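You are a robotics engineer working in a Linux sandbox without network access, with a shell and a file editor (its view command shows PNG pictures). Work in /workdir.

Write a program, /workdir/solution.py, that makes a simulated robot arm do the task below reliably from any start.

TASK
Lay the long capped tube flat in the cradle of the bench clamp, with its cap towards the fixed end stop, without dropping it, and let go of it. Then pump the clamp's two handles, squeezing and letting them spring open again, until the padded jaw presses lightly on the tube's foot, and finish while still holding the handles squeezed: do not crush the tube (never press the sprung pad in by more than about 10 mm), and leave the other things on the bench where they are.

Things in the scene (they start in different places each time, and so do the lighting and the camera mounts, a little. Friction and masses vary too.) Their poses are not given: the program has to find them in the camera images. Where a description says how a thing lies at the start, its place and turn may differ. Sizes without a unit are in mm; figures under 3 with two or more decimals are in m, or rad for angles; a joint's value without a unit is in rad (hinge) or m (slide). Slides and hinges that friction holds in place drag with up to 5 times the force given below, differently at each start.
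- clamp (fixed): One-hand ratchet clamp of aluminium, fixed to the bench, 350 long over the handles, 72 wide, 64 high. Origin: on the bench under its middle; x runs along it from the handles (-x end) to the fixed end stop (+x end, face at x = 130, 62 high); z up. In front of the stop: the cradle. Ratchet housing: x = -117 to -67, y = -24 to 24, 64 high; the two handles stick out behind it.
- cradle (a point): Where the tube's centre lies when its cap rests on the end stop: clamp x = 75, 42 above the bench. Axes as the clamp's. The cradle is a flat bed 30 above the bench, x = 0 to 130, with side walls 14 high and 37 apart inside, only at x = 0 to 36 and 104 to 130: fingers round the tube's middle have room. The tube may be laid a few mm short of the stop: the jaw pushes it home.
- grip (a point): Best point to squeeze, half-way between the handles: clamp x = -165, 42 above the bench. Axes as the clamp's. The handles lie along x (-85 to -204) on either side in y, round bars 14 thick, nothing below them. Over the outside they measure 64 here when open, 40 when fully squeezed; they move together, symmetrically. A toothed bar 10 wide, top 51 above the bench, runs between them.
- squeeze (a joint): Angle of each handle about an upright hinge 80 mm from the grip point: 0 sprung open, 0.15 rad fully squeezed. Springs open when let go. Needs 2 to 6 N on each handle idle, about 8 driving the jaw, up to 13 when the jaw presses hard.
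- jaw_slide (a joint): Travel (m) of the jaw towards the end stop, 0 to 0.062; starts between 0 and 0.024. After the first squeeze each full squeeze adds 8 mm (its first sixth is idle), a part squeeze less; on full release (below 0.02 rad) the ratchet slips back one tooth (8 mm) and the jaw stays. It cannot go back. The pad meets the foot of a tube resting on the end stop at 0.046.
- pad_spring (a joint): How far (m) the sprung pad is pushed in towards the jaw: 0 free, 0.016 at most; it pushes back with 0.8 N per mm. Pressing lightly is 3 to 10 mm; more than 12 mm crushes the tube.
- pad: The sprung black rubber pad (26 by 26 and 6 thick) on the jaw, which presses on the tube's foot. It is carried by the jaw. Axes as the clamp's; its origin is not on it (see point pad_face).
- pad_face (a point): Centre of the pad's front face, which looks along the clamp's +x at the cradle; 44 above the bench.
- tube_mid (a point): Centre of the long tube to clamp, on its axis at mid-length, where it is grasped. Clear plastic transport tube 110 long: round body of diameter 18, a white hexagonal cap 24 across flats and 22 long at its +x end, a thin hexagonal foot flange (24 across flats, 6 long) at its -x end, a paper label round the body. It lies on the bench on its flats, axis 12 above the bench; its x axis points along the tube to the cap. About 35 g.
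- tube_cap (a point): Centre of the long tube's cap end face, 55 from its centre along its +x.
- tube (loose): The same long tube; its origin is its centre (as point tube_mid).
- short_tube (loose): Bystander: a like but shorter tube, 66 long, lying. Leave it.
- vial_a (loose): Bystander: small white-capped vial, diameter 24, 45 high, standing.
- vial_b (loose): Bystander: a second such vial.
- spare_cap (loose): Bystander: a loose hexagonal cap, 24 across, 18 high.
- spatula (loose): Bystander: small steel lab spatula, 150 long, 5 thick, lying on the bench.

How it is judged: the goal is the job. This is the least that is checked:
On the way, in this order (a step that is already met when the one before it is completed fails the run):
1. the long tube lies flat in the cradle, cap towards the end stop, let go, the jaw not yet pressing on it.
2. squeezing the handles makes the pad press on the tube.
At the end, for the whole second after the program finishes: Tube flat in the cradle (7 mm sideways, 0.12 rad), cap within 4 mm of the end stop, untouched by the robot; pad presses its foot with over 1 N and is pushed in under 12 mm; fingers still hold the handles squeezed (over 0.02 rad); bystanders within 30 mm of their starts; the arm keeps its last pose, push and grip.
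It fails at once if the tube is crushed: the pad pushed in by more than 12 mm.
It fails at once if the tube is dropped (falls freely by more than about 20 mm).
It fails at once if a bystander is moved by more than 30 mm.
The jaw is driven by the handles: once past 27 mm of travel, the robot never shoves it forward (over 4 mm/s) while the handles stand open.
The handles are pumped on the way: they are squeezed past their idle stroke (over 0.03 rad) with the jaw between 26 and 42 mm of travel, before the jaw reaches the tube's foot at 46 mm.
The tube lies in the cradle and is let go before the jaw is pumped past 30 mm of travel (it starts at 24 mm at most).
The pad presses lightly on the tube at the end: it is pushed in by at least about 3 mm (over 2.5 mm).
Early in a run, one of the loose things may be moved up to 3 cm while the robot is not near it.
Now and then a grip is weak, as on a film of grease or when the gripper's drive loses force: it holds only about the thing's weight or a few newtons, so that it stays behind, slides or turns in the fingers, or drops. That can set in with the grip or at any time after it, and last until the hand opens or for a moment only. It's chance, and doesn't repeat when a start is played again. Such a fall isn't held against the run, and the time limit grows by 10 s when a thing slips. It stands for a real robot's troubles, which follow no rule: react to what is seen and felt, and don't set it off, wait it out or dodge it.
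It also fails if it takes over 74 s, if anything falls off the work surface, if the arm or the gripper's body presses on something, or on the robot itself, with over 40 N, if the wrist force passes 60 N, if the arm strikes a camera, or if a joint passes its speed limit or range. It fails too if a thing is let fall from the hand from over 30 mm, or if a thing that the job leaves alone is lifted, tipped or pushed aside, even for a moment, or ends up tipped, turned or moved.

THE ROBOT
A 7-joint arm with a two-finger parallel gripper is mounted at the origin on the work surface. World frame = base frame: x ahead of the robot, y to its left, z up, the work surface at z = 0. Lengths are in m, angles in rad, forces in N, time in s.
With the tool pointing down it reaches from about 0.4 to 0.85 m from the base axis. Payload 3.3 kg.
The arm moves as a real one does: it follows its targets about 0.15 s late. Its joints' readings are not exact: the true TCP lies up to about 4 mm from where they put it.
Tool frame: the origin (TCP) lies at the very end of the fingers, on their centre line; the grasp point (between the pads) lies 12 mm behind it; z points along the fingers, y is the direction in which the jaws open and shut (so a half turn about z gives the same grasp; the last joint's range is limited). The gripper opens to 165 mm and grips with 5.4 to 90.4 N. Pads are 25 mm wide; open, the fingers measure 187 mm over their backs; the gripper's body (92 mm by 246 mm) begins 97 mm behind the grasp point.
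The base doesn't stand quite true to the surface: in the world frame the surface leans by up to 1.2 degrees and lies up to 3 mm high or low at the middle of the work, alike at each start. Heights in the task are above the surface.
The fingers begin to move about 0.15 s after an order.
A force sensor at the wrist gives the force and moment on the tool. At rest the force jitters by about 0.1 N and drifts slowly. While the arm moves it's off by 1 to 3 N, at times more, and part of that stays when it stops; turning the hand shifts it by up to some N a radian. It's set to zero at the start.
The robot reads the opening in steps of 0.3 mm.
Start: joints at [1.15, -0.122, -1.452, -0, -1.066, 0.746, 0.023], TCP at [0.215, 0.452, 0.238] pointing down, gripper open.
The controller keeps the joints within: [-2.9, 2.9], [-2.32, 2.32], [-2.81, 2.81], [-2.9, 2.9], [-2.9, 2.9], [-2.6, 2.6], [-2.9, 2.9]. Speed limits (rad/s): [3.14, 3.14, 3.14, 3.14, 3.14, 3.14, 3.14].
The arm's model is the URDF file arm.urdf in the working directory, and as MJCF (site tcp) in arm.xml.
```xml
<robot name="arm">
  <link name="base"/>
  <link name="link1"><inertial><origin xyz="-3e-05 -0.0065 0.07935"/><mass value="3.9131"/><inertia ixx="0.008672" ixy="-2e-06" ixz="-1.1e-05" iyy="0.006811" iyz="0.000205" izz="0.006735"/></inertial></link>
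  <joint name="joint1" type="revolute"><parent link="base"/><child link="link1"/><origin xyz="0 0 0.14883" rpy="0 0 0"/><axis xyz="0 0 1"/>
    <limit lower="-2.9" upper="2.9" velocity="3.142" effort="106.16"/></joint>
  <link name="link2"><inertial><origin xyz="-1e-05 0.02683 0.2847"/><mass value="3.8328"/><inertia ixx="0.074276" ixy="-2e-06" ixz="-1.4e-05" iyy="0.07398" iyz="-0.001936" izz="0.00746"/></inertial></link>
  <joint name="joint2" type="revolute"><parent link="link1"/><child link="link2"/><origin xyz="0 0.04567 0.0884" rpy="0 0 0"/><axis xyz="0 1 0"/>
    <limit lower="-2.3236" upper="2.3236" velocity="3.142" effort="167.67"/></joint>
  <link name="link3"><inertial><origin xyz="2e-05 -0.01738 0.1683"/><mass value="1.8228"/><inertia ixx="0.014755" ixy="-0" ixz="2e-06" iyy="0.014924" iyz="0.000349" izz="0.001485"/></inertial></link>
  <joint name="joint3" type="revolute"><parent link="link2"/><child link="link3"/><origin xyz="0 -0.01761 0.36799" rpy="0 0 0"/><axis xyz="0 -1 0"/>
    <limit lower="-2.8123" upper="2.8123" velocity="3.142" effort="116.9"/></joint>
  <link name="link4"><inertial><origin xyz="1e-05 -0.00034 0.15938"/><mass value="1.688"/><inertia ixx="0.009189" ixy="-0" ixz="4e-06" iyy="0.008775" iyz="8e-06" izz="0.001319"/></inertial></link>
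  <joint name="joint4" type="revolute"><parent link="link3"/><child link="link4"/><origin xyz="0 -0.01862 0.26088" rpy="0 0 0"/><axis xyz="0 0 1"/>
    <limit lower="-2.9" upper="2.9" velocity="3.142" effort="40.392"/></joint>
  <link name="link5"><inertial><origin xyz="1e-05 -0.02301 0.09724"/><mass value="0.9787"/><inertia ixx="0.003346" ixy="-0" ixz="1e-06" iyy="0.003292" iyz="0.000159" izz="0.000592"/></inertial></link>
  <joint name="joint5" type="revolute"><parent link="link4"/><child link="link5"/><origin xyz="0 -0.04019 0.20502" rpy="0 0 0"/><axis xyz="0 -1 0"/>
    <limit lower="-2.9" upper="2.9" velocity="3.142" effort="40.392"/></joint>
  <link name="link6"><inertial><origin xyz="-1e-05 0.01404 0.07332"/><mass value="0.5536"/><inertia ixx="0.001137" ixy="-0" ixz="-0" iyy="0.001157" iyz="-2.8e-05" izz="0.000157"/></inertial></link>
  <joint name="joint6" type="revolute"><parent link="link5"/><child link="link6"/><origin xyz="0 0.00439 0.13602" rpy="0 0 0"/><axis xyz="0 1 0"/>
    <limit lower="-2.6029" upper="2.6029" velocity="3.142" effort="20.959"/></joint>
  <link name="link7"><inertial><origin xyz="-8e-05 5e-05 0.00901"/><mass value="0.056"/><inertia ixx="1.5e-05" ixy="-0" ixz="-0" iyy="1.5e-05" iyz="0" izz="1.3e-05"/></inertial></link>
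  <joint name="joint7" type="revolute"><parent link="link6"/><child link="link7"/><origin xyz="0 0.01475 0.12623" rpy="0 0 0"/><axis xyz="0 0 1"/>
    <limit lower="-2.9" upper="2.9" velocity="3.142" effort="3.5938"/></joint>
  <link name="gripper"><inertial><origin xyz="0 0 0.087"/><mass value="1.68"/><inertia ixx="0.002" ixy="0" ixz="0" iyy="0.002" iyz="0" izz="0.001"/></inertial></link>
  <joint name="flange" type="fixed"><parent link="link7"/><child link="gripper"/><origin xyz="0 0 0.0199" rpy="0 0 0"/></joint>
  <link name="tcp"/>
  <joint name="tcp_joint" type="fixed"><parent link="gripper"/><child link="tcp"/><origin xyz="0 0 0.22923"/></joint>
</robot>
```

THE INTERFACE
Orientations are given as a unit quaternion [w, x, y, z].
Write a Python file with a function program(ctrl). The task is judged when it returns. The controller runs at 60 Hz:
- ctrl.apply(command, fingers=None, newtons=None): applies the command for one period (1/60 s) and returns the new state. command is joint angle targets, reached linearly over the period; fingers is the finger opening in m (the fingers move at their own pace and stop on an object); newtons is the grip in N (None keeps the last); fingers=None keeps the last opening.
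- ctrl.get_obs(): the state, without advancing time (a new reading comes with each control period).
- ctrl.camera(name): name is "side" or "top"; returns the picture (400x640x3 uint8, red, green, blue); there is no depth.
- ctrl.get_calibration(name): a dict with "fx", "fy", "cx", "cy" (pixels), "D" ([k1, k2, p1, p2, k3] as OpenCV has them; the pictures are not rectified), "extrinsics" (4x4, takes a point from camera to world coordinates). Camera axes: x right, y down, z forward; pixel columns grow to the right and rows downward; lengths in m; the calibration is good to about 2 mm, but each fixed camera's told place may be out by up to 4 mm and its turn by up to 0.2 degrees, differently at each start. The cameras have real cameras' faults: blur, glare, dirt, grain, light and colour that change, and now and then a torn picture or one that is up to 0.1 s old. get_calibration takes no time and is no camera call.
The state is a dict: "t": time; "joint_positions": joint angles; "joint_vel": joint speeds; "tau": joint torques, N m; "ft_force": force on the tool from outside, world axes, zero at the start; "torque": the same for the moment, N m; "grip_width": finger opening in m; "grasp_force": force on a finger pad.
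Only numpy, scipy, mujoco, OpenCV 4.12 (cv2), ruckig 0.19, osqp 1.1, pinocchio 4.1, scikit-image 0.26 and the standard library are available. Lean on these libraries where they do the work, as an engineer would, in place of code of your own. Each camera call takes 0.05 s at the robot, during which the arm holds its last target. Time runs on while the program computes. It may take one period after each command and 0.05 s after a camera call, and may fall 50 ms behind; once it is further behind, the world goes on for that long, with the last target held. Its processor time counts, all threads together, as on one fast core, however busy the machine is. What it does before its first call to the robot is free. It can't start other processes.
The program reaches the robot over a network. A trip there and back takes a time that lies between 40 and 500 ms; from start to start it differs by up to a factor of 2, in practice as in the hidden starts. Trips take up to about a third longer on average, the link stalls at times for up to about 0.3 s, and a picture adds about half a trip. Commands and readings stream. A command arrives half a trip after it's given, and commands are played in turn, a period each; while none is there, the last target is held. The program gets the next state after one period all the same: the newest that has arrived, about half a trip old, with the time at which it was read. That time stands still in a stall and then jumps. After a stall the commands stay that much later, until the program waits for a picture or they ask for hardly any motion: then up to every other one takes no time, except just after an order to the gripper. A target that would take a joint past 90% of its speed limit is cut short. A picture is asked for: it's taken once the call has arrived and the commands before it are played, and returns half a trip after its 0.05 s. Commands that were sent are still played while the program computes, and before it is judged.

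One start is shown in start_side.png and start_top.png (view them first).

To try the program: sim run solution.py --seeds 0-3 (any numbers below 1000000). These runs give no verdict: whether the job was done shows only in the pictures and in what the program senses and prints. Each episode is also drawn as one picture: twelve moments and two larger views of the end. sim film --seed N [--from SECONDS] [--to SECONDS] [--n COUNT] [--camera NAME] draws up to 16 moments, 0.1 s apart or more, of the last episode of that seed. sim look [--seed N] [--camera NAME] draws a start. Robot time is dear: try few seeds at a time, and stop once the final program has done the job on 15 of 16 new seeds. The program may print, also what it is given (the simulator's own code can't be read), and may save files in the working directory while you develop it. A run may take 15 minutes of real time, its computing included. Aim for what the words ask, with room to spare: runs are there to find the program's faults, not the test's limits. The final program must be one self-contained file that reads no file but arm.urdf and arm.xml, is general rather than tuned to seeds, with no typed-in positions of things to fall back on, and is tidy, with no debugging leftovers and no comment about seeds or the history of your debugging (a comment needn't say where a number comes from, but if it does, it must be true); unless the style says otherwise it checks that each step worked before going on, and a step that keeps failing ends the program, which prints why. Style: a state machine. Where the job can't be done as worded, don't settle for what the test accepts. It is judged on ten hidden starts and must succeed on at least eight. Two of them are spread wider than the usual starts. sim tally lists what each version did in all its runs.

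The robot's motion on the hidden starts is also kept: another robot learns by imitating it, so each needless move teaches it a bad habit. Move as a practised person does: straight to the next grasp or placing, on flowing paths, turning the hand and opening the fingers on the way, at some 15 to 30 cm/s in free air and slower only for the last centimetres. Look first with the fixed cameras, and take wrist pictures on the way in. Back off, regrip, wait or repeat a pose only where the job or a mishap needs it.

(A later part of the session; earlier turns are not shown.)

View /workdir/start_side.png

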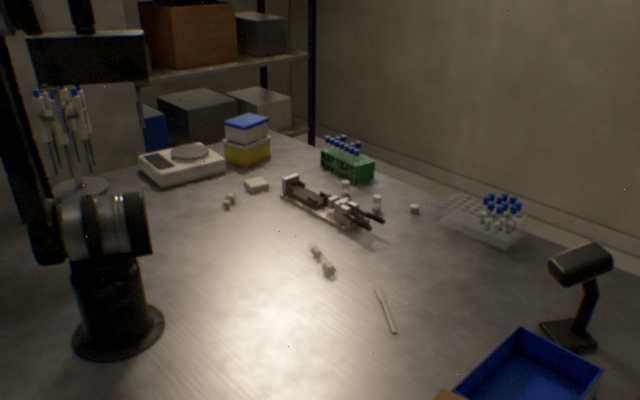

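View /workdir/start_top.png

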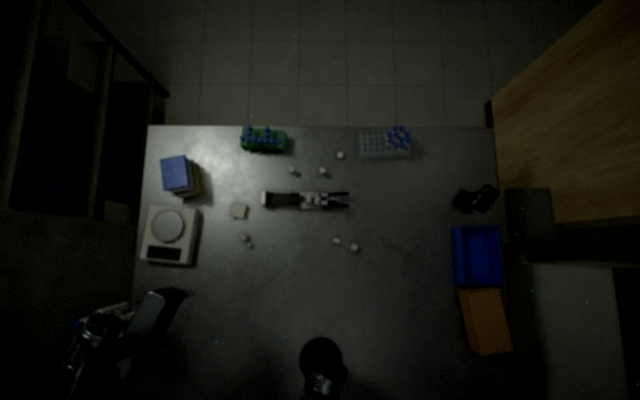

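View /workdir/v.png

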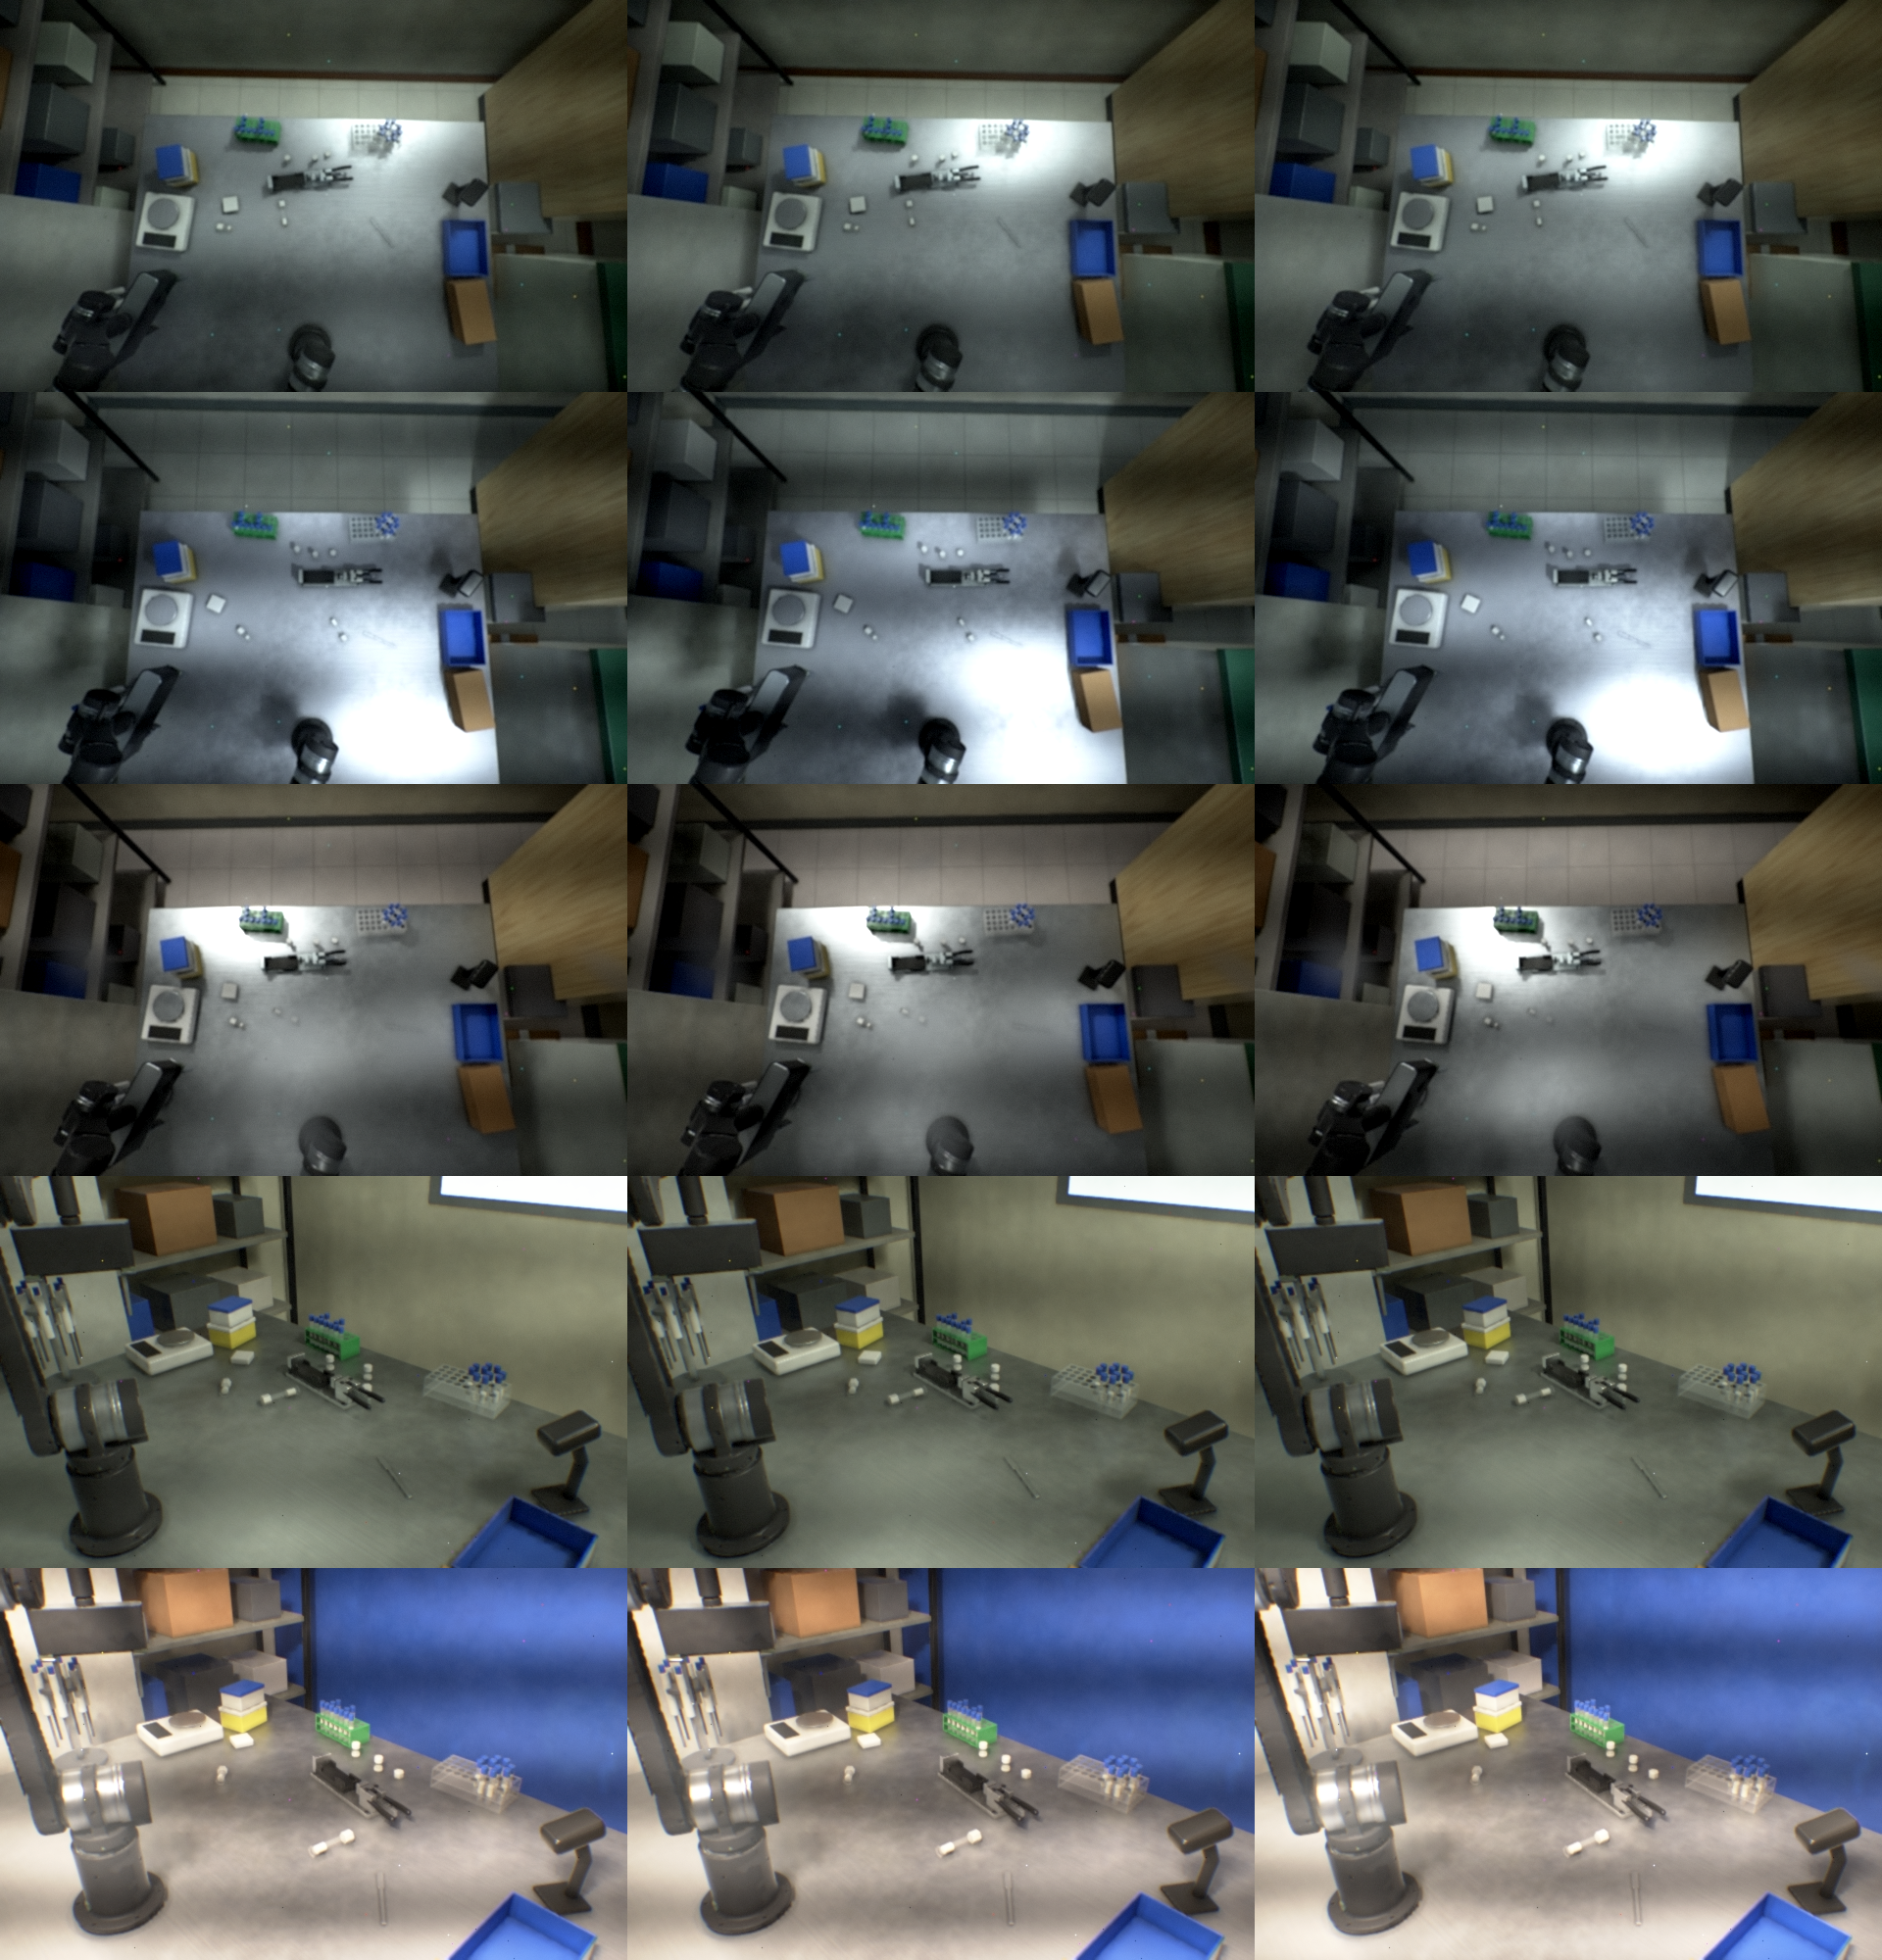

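```bash
cd /workdir; cat > vis.py <<'E'
import cv2
import numpy as np
from scipy.spatial.transform import Rotation
cv2.setNumThreads(1)
MM = 1e-3
UP = np.array([0.0, 0.0, 1.0])
BENCH = np.array([0.0, 0.0, 0.0])

def bench_z(x, y):
    return BENCH[0] + BENCH[1] * (x - 0.6) + BENCH[2] * y

BENCH_TILT = Rotation.from_rotvec([BENCH[2], -BENCH[1], 0.0]).as_matrix()

def rot_z(a):
    c, s = np.cos(a), np.sin(a)
    return np.array([[c, -s, 0.0], [s, c, 0.0], [0.0, 0.0, 1.0]])

def bench_frame(x, y, yaw, height=0.0):
    return BENCH_TILT @ rot_z(yaw), np.array([x, y, bench_z(x, y) + height])

def blur(a, sigma):
    return cv2.GaussianBlur(a, (0, 0), sigma)

class View:
    def __init__(self, calibration, pictures, softness):
        self.cal = calibration
        pose = np.asarray(calibration['extrinsics'])
        self.axes, self.eye = pose[:3, :3], pose[:3, 3]
        self.softness = softness
        self.shift = np.zeros(2)
        grey = np.mean([cv2.cvtColor(p, cv2.COLOR_RGB2GRAY) for p in pictures], axis=0, dtype=np.float32)
        self.grey = grey

    def project(self, points):
        c = (points - self.eye) @ self.axes
        n = c[..., :2] / c[..., 2:]
        k1, k2, _, _, k3 = self.cal['D']
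        r2 = (n * n).sum(-1, keepdims=True)
        n = n * (1 + r2 * (k1 + r2 * (k2 + r2 * k3)))
        return n * (self.cal['fx'], self.cal['fy']) + (self.cal['cx'], self.cal['cy']) + self.shift

    def pixel_size(self, point):
        return np.linalg.norm(point - self.eye) / self.cal['fx']

class Model:
    """Convex solids as quads; each quad's brightness is linear in a few free shades."""
    def __init__(self):
        self.quads, self.normals, self.centres, self.layers, self.parts, self.shades = [], [], [], [], [], []

    def prism(self, ring_a, ring_b, part, layer, material=None):
        n = len(ring_a)
        centre = (ring_a.mean(0) + ring_b.mean(0)) / 2
        quads = [[ring_a[i], ring_a[i - 1], ring_b[i - 1], ring_b[i]] for i in range(n)]
        quads += [r[[i, i + 1, n - 2 - i, n - 1 - i]] for r in (ring_a, ring_b) for i in range(n // 2 - 1)]
        for quad in np.array(quads):
            normal = np.cross(quad[2] - quad[0], quad[3] - quad[1])
            normal *= np.sign(normal @ (quad.mean(0) - centre)) / np.linalg.norm(normal)
            shade = {part: 1.0}
            if material:
                shade.update({material + k: v for k, v in zip('xyz', normal)})
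            self.quads.append(quad * MM); self.normals.append(normal); self.centres.append(centre * MM)
            self.layers.append(layer); self.parts.append(part); self.shades.append(shade)

    def box(self, x, y, z, *args):
        ring = [(y[0], z[0]), (y[1], z[0]), (y[1], z[1]), (y[0], z[1])]
        self.prism(*(np.array([(end, *p) for p in ring], float) for end in x), *args)

    def rod(self, a, b, radius, sides, *args):
        t = np.arange(sides) * 2 * np.pi / sides
        ring = radius * np.c_[0 * t, np.cos(t), np.sin(t)]
        self.prism(ring + a, ring + b, *args)

    def finish(self):
        names = sorted({k for s in self.shades for k in s})
        self.names = names
        self.shades = np.array([[0.0] * len(names)] + [[s.get(k, 0.0) for k in names] for s in self.shades], np.float32)
        for k in ('quads', 'normals', 'centres', 'layers', 'parts'):
            setattr(self, k, np.array(getattr(self, k)))
        return self

G = dict(px0=-125, px1=146, pw=36, ph=8, bw=24, sx=142, sw=30, jx0=-58, jx1=-44, jw=18, jz0=28, jz1=60, h0=21, h1=25, h2=27, hx=-202, hm=-150,hr=7, rx=-185,
         l0=-45, l1=-18, lr=9.6, st=1.0, ss=0.8, bx0=0, hz=56)

def clamp_model(g=G):
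    m = Model()
    m.box((g['px0'], g['px1']), (-g['pw'], g['pw']), (0, g['ph']), 'plate', 0, 'plate')
    m.box((130, g['sx']), (-g['sw'], g['sw']), (g['ph'], 62), 'stop', 1, 'stop')
    m.box((g['bx0'], 130), (-g['bw'], g['bw']), (g['ph'], 30), 'bed', 2, 'bed')
    for s in (-1, 1):
        for x in ((0, 36), (104, 130)):
            m.box(x, (s * 18.5, s * g['bw']), (30, 44), 'wall', 3, 'bed')
        m.rod((-110, s * g['h0'], 42), (g['hm'], s * g['h1'], 42), g['hr'], 8, 'handle', 6, 'handle')
        m.rod((g['hm'], s * g['h1'], 42), (g['hx'], s * g['h2'], 42), g['hr'], 8, 'handle', 6, 'handle')
    m.box((-32, -26), (-13, 13), (31, 57), 'pad', 3)
    m.box((g['jx0'], g['jx1']), (-g['jw'], g['jw']), (g['jz0'], g['jz1']), 'jaw', 3, 'jaw')
    m.box((-117, -67), (-24, 24), (g['ph'], 64), 'housing', 4, 'housing')
    m.box((g['rx'], -117), (-5, 5), (37, 51), 'bar', 5)
    m.finish()
    m.sliding = np.isin(m.parts, ('pad', 'jaw'))
    return m

def tube_model(g=G, on_bench=True):
    m = Model()
    corner = 12 / np.cos(np.pi / 6)
    m.rod((33, 0, 0), (55, 0, 0), corner, 6, 'cap', 2, 'white')
    m.rod((g['l0'], 0, 0), (g['l1'], 0, 0), g['lr'], 10, 'label', 2, 'white')
    m.rod((g['l1'], 0, 0), (33, 0, 0), 9, 6, 'body', 1)
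    m.rod((-55, 0, 0), (-49, 0, 0), corner, 6, 'foot', 1)
    if on_bench:
        m.rod((33, 0, -24), (55, 0, -24), corner, 6, 'mirror', 0)
        m.rod((g['l0'], 0, -24), (g['l1'], 0, -24), g['lr'], 6, 'mirror', 0)
    m.finish()
    m.sliding = np.zeros(len(m.quads), bool)
    return m

FINE = 4

class Patch:
    """The part of a picture round a model, and the model's rendering in it."""
    def __init__(self, view, model, placement, margin=7):
        self.view, self.model = view, model
        uv = view.project(self.corners(placement)).reshape(-1, 2)
        size = view.grey.shape[::-1]
        self.low = np.clip(uv.min(0) - margin, 0, np.subtract(size, 8)).astype(int)
        high = np.clip(uv.max(0) + margin + 1, self.low + 8, size).astype(int)
        self.w, self.h = high - self.low
        raw = view.grey[self.low[1]:high[1], self.low[0]:high[0]]
        self.target = self.high_pass(raw).ravel()
        self.cell = (np.arange(self.h * FINE)[:, None] // FINE * self.w + np.arange(self.w * FINE) // FINE).ravel()
        outline = (self.labels(placement) > 0).astype(np.uint8)[::FINE, ::FINE]
        self.near = cv2.dilate(outline, cv2.getStructuringElement(cv2.MORPH_ELLIPSE, (2 * margin - 3,) * 2)).ravel() > 0
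        self.target = self.target[self.near]
        self.weight = np.ones(len(self.target), np.float32)

    def corners(self, placement):
        axes, origin, slide = placement
        local = self.model.quads + np.multiply.outer(self.model.sliding, [slide, 0, 0])[:, None]
        return local @ axes.T + origin

    def labels(self, placement, shift=0.0):
        axes, origin, _ = placement
        m = self.model
        eye = (self.view.eye - origin) @ axes
        uv = self.view.project(self.corners(placement)) + shift - self.low
        uv = np.round(((uv + 0.5) * FINE - 0.5) * 16).astype(np.int32)
        facing = ((eye - m.quads[:, 0]) * m.normals).sum(1) > 0
        order = np.lexsort((-np.linalg.norm(m.centres - eye, axis=1), m.layers))
        image = np.zeros((self.h * FINE, self.w * FINE), np.uint8)
        for i in order[facing[order]]:
            cv2.fillConvexPoly(image, uv[i], int(i) + 1, cv2.LINE_8, 4)
        return image

    def high_pass(self, a):
        return a - blur(a, 3.0)

    def draw(self, labels, brightness):
        table = np.zeros(256, np.float32)
        table[:len(brightness)] = brightness
        image = cv2.resize(cv2.LUT(labels, table), (self.w, self.h), interpolation=cv2.INTER_AREA)
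        return self.high_pass(blur(image, self.view.softness))

    def shade(self, placement, shift, rounds=1):
        labels = self.labels(placement, shift)
        A = np.stack([self.draw(labels, s).ravel()[self.near] for s in self.model.shades.T], 1).astype(float)
        for _ in range(rounds):
            Aw = A * self.weight[:, None]
            self.solver = np.linalg.solve(Aw.T @ A + 0.05 * np.eye(A.shape[1]), Aw.T)
            self.values = self.solver @ self.target
            self.residual = self.target - A @ self.values
            self.noise = 1.48 * np.median(np.abs(self.residual)) + 0.4
            self.weight = 1 / (1 + (self.residual / (4 * self.noise)) ** 2)
        self.A = A
        self.brightness = self.model.shades @ self.values
        self.image = self.draw(labels, self.brightness)

    def gain(self):
        cost = lambda r: np.log(np.mean(np.abs(r)) + 0.3)
        return cost(self.target) - cost(self.residual)

def fit(views, model, place, start, steps, spread, slack, rounds, margin=7):
    """Gauss-Newton fit of a model's pose to the views. Each view may be out by `slack` metres."""
    p, n = np.array(start, float), len(start)
    patches = [Patch(v, model, place(p), margin) for v in views]
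    shifts = np.zeros((len(views), 2))
    prior = np.concatenate([spread] + [[slack / v.pixel_size(place(p)[1])] * 2 for v in views]) ** -2.0
    for _ in range(rounds):
        H = np.diag(prior)
        g = -prior * np.r_[p - start, shifts.ravel()]
        for k, patch in enumerate(patches):
            patch.shade(place(p), shifts[k])
            J = [(patch.draw(patch.labels(place(p + d), shifts[k]), patch.brightness)
                  - patch.draw(patch.labels(place(p - d), shifts[k]), patch.brightness)) / (2 * d.sum())
                 for d in np.diag(steps)]
            J += [-np.gradient(patch.image, axis=1), -np.gradient(patch.image, axis=0)]
            J = np.stack([j.ravel()[patch.near] for j in J], 1).astype(float)
            J -= patch.A @ (patch.solver @ J)
            Jw = J.T * patch.weight / (10 * patch.noise ** 2)
            index = np.r_[:n, n + 2 * k, n + 2 * k + 1]
            H[np.ix_(index, index)] += Jw @ J
            g[index] += Jw @ patch.residual
        step = np.linalg.solve(H, g)
        p += step[:n]
        shifts += step[n:].reshape(-1, 2)
        if np.all(np.abs(step[:n]) < 0.1 * np.array(steps)):
            break
    for patch, shift in zip(patches, shifts):
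        patch.shade(place(p), shift, 2)
    return p, shifts, patches

def place_clamp(p):
    return (*bench_frame(*p[:3]), p[3])

def place_tube(p):
    return (*bench_frame(*p[:3], 12 * MM), 0.0)

CELL = 4 * MM
GRID = np.stack(np.meshgrid(np.arange(0.2, 1.0, CELL), np.arange(-0.5, 0.5, CELL), indexing='ij'), -1)

def rectify(view, height):
    uv = view.project(np.dstack([GRID, bench_z(GRID[..., 0], GRID[..., 1]) + height])).astype(np.float32)
    return cv2.remap(np.log(blur(view.grey, 0.7) + 8), uv, None, cv2.INTER_LINEAR, borderMode=cv2.BORDER_REPLICATE)

def guess_clamp(views):
    maps = [rectify(v, 38 * MM) for v in views]
    maps = [blur(m, 1) - blur(m, 8) for m in maps]
    r = np.arange(-55, 56) * CELL / MM
    best = []
    for yaw in np.radians(np.arange(0, 360, 4)):
        x = r[:, None] * np.cos(yaw) + r * np.sin(yaw)
        y = np.abs(r * np.cos(yaw) - r[:, None] * np.sin(yaw))
        dark = ((x > -10) & (x < 130) & (y < 24)) + 1.5 * ((x > -204) & (x < -120) & (np.abs(y - 25) < 7))
        dark = dark.astype(np.float32)
        kernel = blur(dark, 5) - blur(dark, 1)
        score = cv2.filter2D(sum(np.tanh(m / (2 * m.std())) for m in maps), -1, kernel)
        i = np.unravel_index(score.argmax(), score.shape)
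        best.append((score[i], *GRID[i], yaw))
    return sorted(best, reverse=True)
E
cat > common.py <<'E'
import os
os.environ['OMP_NUM_THREADS']=os.environ['OPENBLAS_NUM_THREADS']='1'
import pickle,glob,time,cv2,numpy as np
import vis
from vis import *
np.set_printoptions(precision=2,suppress=True,linewidth=170)
FS=sorted(glob.glob('data/s*.pkl'))
def load(f,k=2):
    d=pickle.load(open(f,'rb'))
    return [View(d['cal']['side'],d['side'][:k],G['ss']),View(d['cal']['top'],d['top'][:k],G['st'])]
def show(P,z=5):
    T=[]
    for p in P:
        a=np.zeros(p.w*p.h);a[p.near]=p.target;b=np.zeros(p.w*p.h);b[p.near]=p.target-p.residual
        s=110/np.percentile(abs(p.target),99)
        im=np.hstack([x.reshape(p.h,p.w) for x in(a,b,a-b)])
        T.append(cv2.resize((128+s*im).clip(0,255).astype(np.uint8),None,fx=z,fy=z,interpolation=cv2.INTER_CUBIC))
    return T
def stack(T,cols=1):
    h=max(t.shape[0] for t in T);w=max(t.shape[1] for t in T)
    T=[cv2.copyMakeBorder(t,0,h-t.shape[0],0,w-t.shape[1],0) for t in T]
    while len(T)%cols:T.append(T[0]*0)
    return np.vstack([np.hstack(T[i:i+cols]) for i in range(0,len(T),cols)])
E
cat > t1.py <<'E'
from common import *
M=clamp_model();T=[];out={}
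for f in FS:
    V=load(f);t=time.time();g=guess_clamp(V);t1=time.time()
    other=max(x[0] for x in g if abs((x[3]-g[0][3]+np.pi)%(2*np.pi)-np.pi)>.4)
    p,sh,P=fit(V,M,place_clamp,[*g[0][1:],.012],[.002,.002,.015,.002],[.05,.05,.3,.01],.003,12)
    out[f]=(p,sh)
    print(f[-7:-4],'%.0f %.0f'%(g[0][0],other),p*[1e3,1e3,57.3,1e3],(p[:3]-g[0][1:])*[1e3,1e3,57.3],sh.ravel(),np.array([x.gain() for x in P]),'%.2f %.2f'%(t1-t,time.time()-t1))
    if f[-6:-4] in('00','05','16','22'):T+=show(P,4)
cv2.imwrite('v.png',stack(T[::2]+T[1::2]));pickle.dump(out,open('clamp.pkl','wb'))
E
python t1.py
```

View /workdir/v.png

```text
s00 473 248 [644.7  -50.98  79.28  15.46] [ 4.7   5.02 -0.73] [ 0.11 -0.21  0.74  1.15] [0.51 0.45] 0.33 0.26
s01 471 277 [662.51 130.99 101.33   6.94] [2.51 2.99 1.32] [1.91 0.43 0.83 1.8 ] [0.37 0.5 ] 0.30 0.25
s02 451 254 [702.21  19.15  80.91  14.4 ] [-1.79 -0.85  0.91] [-1.03 -0.96  0.36  0.15] [0.38 0.54] 0.30 0.11
s03 391 254 [632.5   31.39  92.31  21.24] [0.5  3.39 0.31] [1.21 1.68 1.42 0.11] [0.38 0.47] 0.31 0.24
s04 495 279 [606.5  -66.19  80.67  12.63] [6.5  1.81 0.66] [-0.57  1.16  0.45  2.06] [0.36 0.52] 0.34 0.28
s05 456 297 [586.7  114.09  84.73   2.97] [-1.3   2.09  0.72] [-0.32  0.4   0.55  0.46] [0.4  0.49] 0.31 0.23
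s06 459 270 [697.43  92.38  87.84  21.41] [ 1.43  0.38 -0.17] [ 0.92 -1.45  1.12  1.33] [0.45 0.46] 0.32 0.23
s07 439 250 [617.94 136.21  84.38   7.7 ] [-2.06 -3.79  0.37] [-0.63  0.17 -0.02 -0.36] [0.39 0.45] 0.30 0.22
s08 516 288 [671.55  16.68  97.03  18.03] [3.55 4.68 1.02] [0.75 1.15 0.95 1.44] [0.37 0.49] 0.40 0.27
s09 494 254 [587.81 -77.46  96.33  14.59] [ 7.81 10.54  0.32] [-0.47  1.95  3.1   1.29] [0.41 0.51] 0.30 0.30
s10 471 256 [ 602.58 -103.27   82.45   10.08] [ 6.58  0.73 -1.56] [-2.41  0.41  0.15  1.3 ] [0.3  0.51] 0.30 0.29
s11 510 288 [616.12 -41.97  79.51   5.81] [ 0.12 -5.97 -0.5 ] [-0.91 -1.14 -0.58  0.15] [0.37 0.54] 0.30 0.26
s12 515 273 [656.04  70.2   82.98   7.17] [ 8.04  2.2  -1.03] [-1.1   0.32  1.09  0.97] [0.45 0.58] 0.29 0.24
s13 486 266 [634.93 -40.31  84.46  12.3 ] [ 2.93 -0.31  0.46] [-1.2  -0.61  0.73  1.03] [0.32 0.58] 0.31 0.25
s14 437 264 [662.86  42.91  98.95   9.78] [-1.14 -1.09 -1.06] [ 0.08  0.24 -0.2  -0.36] [0.33 0.5 ] 0.31 0.10
s15 478 281 [642.33   5.67  79.45  11.05] [ 2.33 -2.33 -0.56] [-0.86 -0.29  0.07  1.03] [0.4  0.53] 0.31 0.26
s16 443 240 [ 588.6  -105.7    87.31   13.02] [ 0.6  -1.7  -0.69] [-0.32 -0.78  0.06  1.17] [0.45 0.54] 0.30 0.26
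s17 453 262 [644.3   40.64  87.32   2.87] [ 0.3   8.64 -0.69] [1.86 1.26 1.57 1.61] [0.34 0.5 ] 0.30 0.27
s18 478 262 [667.56  72.96  80.6   19.36] [3.56 0.96 0.59] [-0.73 -1.26  0.92  1.23] [0.49 0.46] 0.31 0.24
s19 499 297 [628.06  60.41  80.27   8.22] [0.06 0.41 0.26] [0.56 0.42 0.59 0.71] [0.5  0.55] 0.31 0.25
s20 452 248 [653.05 -91.7   91.47   8.21] [ 1.05  0.3  -0.54] [-0.    0.37  0.37  0.57] [0.36 0.45] 0.31 0.28
s21 394 237 [644.31  -2.61  81.07  16.93] [-7.69 -6.61  1.06] [-1.66 -0.63 -0.81 -1.47] [0.16 0.5 ] 0.31 0.27
s22 378 271 [693.09  91.14  94.26  10.86] [ 5.09 -0.86 -1.75] [-0.2   0.51  0.86  0.57] [0.43 0.41] 0.31 0.15
s23 429 248 [667.72 -65.23  81.96  14.57] [-0.28  2.77  1.95] [-0.02  2.    0.88  0.04] [0.41 0.43] 0.30 0.26
```

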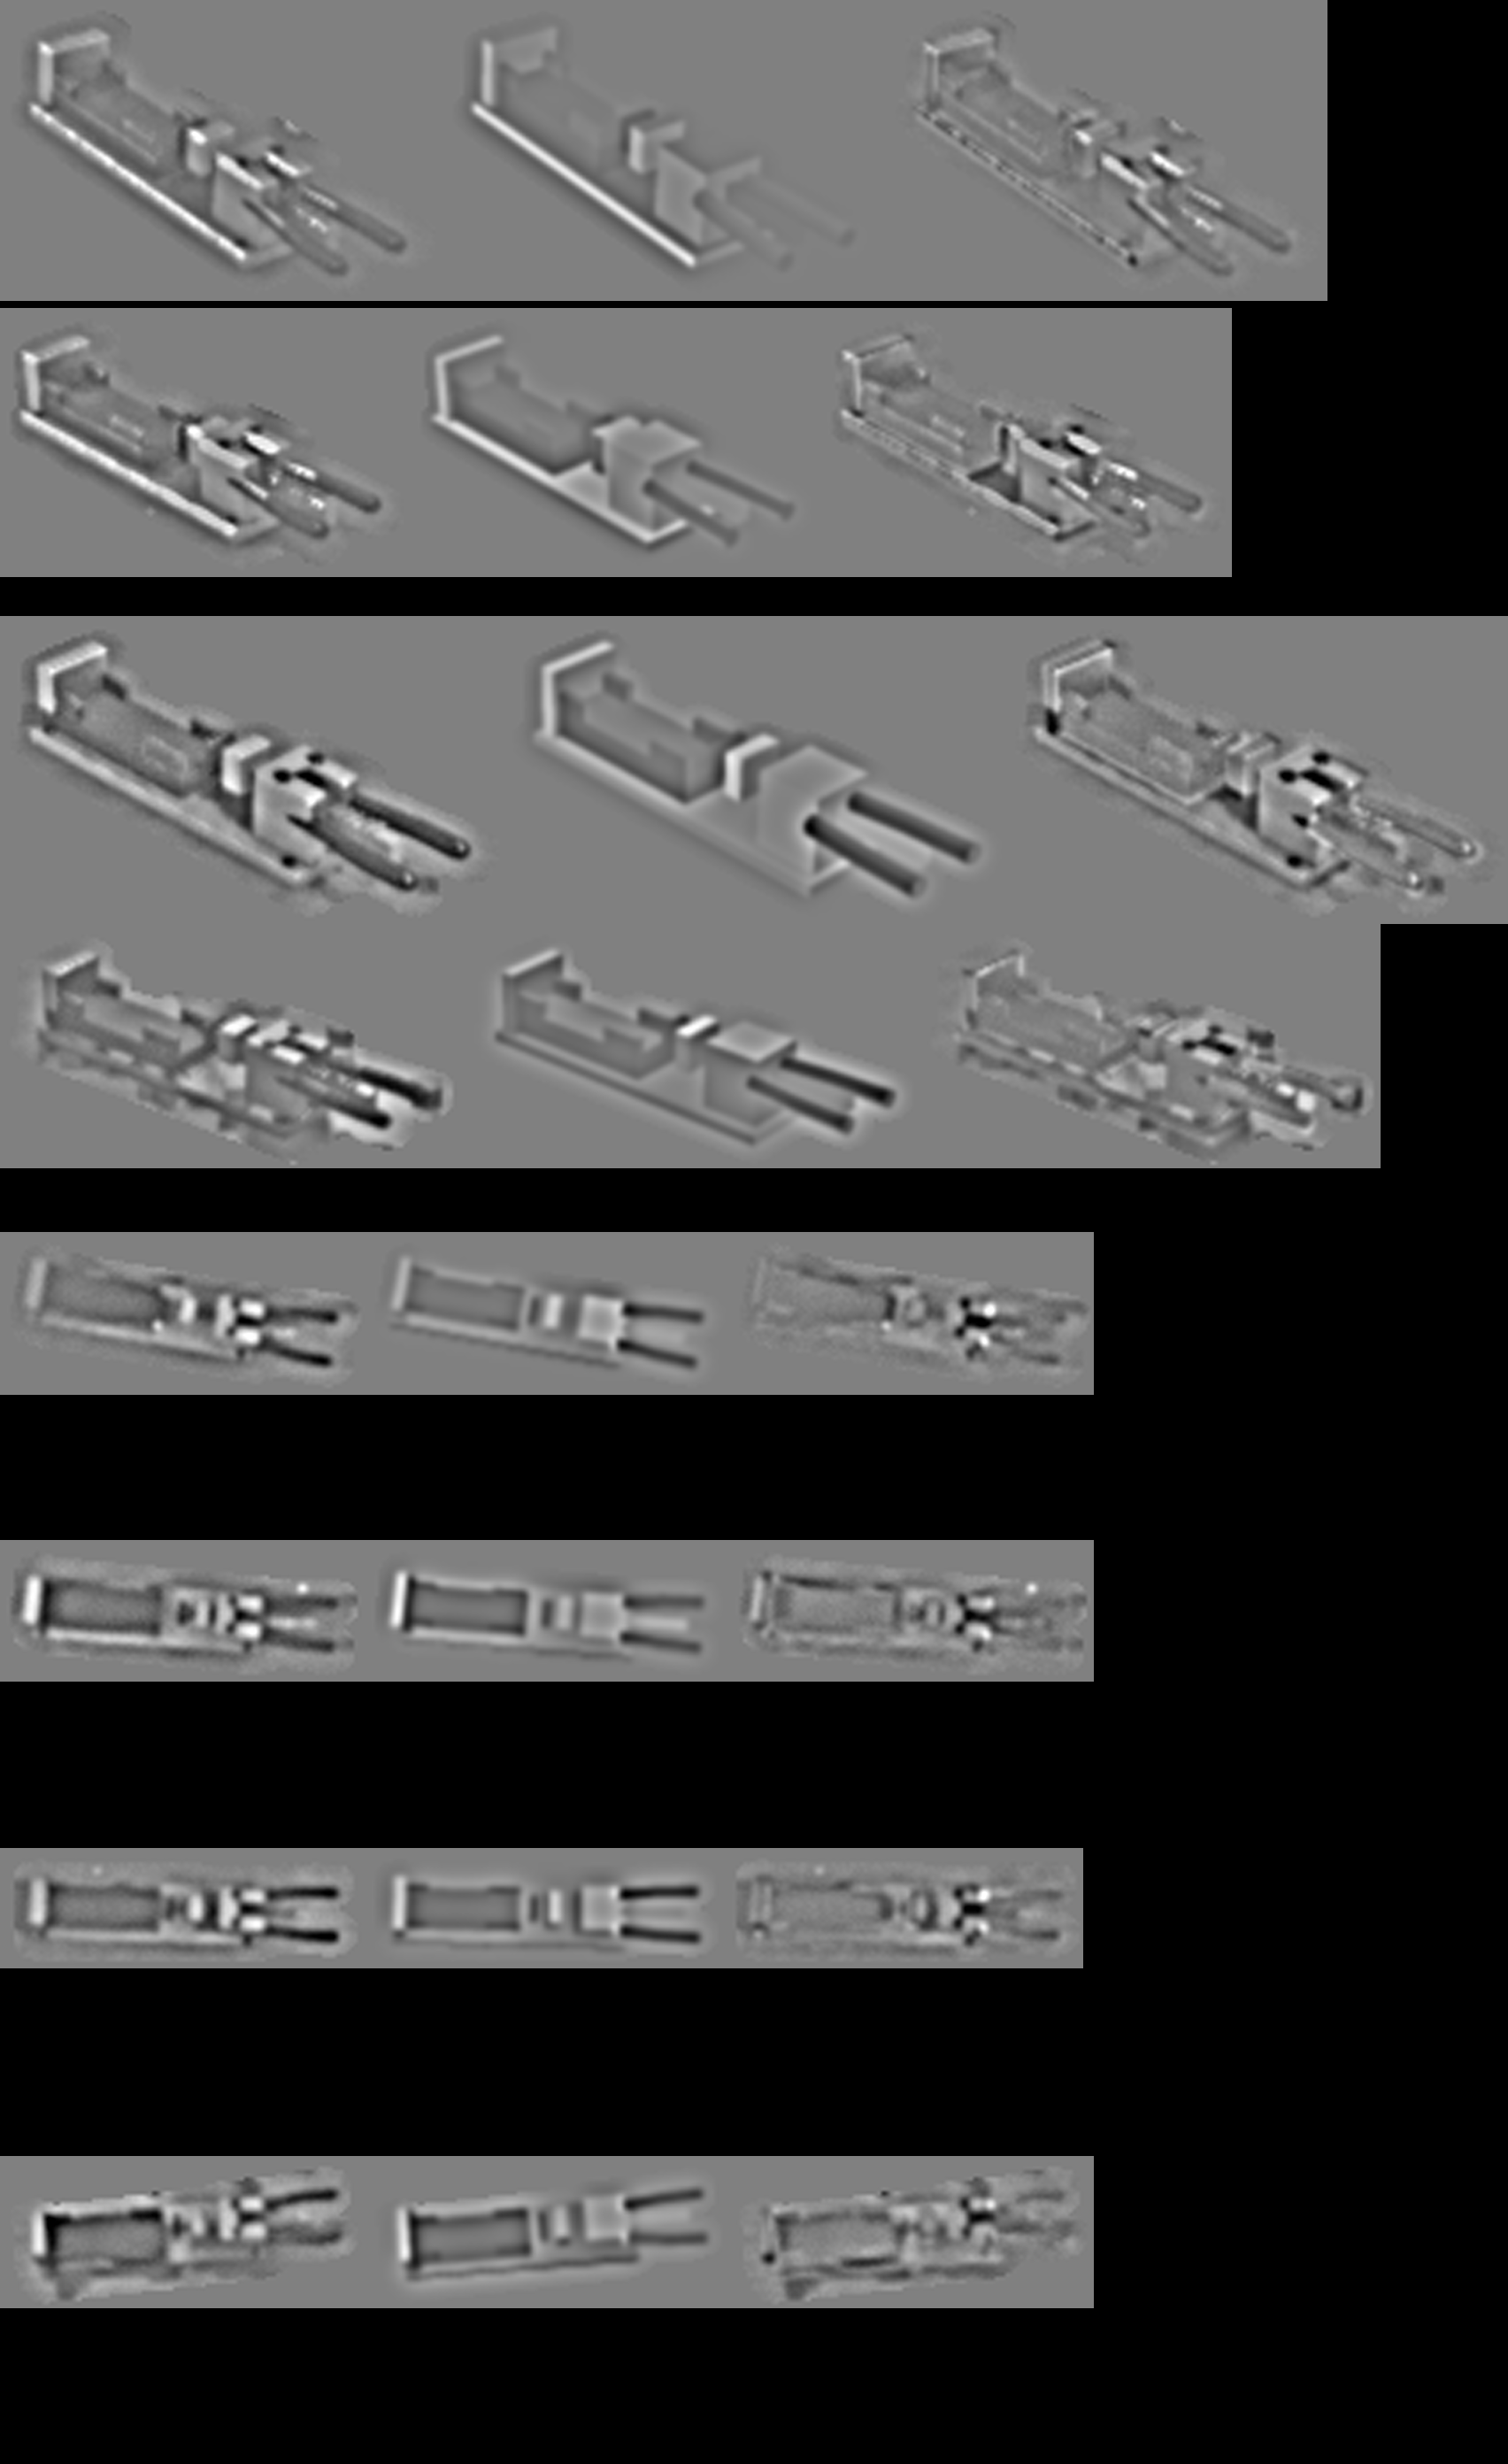

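```bash
cd /workdir; cat > t2.py <<'E'
from common import *
C=pickle.load(open('clamp.pkl','rb'))
xs=np.arange(-215,160,.25)
def plane(cam,kind,val):
    if kind=='z': b=np.arange(45,-45,-.25);X,B=np.meshgrid(xs,b);P=np.dstack([X,B,0*X+val])
    else: b=np.arange(80,-10,-.25);X,B=np.meshgrid(xs,b);P=np.dstack([X,0*X+val,B])
    acc=0
    for f in FS:
        V=load(f,4)[cam];p,sh=C[f];R,o,_=place_clamp(p)
        uv=(V.project(P*MM@R.T+o)+sh[cam]).astype(np.float32)
        im=cv2.remap(V.grey,uv,None,cv2.INTER_CUBIC);acc=acc+(im-im.mean())/im.std()
    acc=cv2.normalize(acc,None,0,255,cv2.NORM_MINMAX).astype(np.uint8);acc=cv2.cvtColor(acc,cv2.COLOR_GRAY2BGR)
    for x in range(-200,160,20):
        i=int((x+215)*4);cv2.putText(acc,str(x),(i-12,12),0,.4,(0,255,255))
        for y in range(-40,81,10):
            j=int((b[0]-y)*4);cv2.circle(acc,(i,j),1,(0,0,255),-1);cv2.putText(acc,str(y),(0,j+4),0,.4,(0,255,255))
    return acc
cv2.imwrite('v.png',np.vstack([plane(1,'z',62),plane(1,'z',42),plane(0,'z',64),plane(0,'z',42),plane(0,'y',24)]))
E
python t2.py
```

View /workdir/v.png

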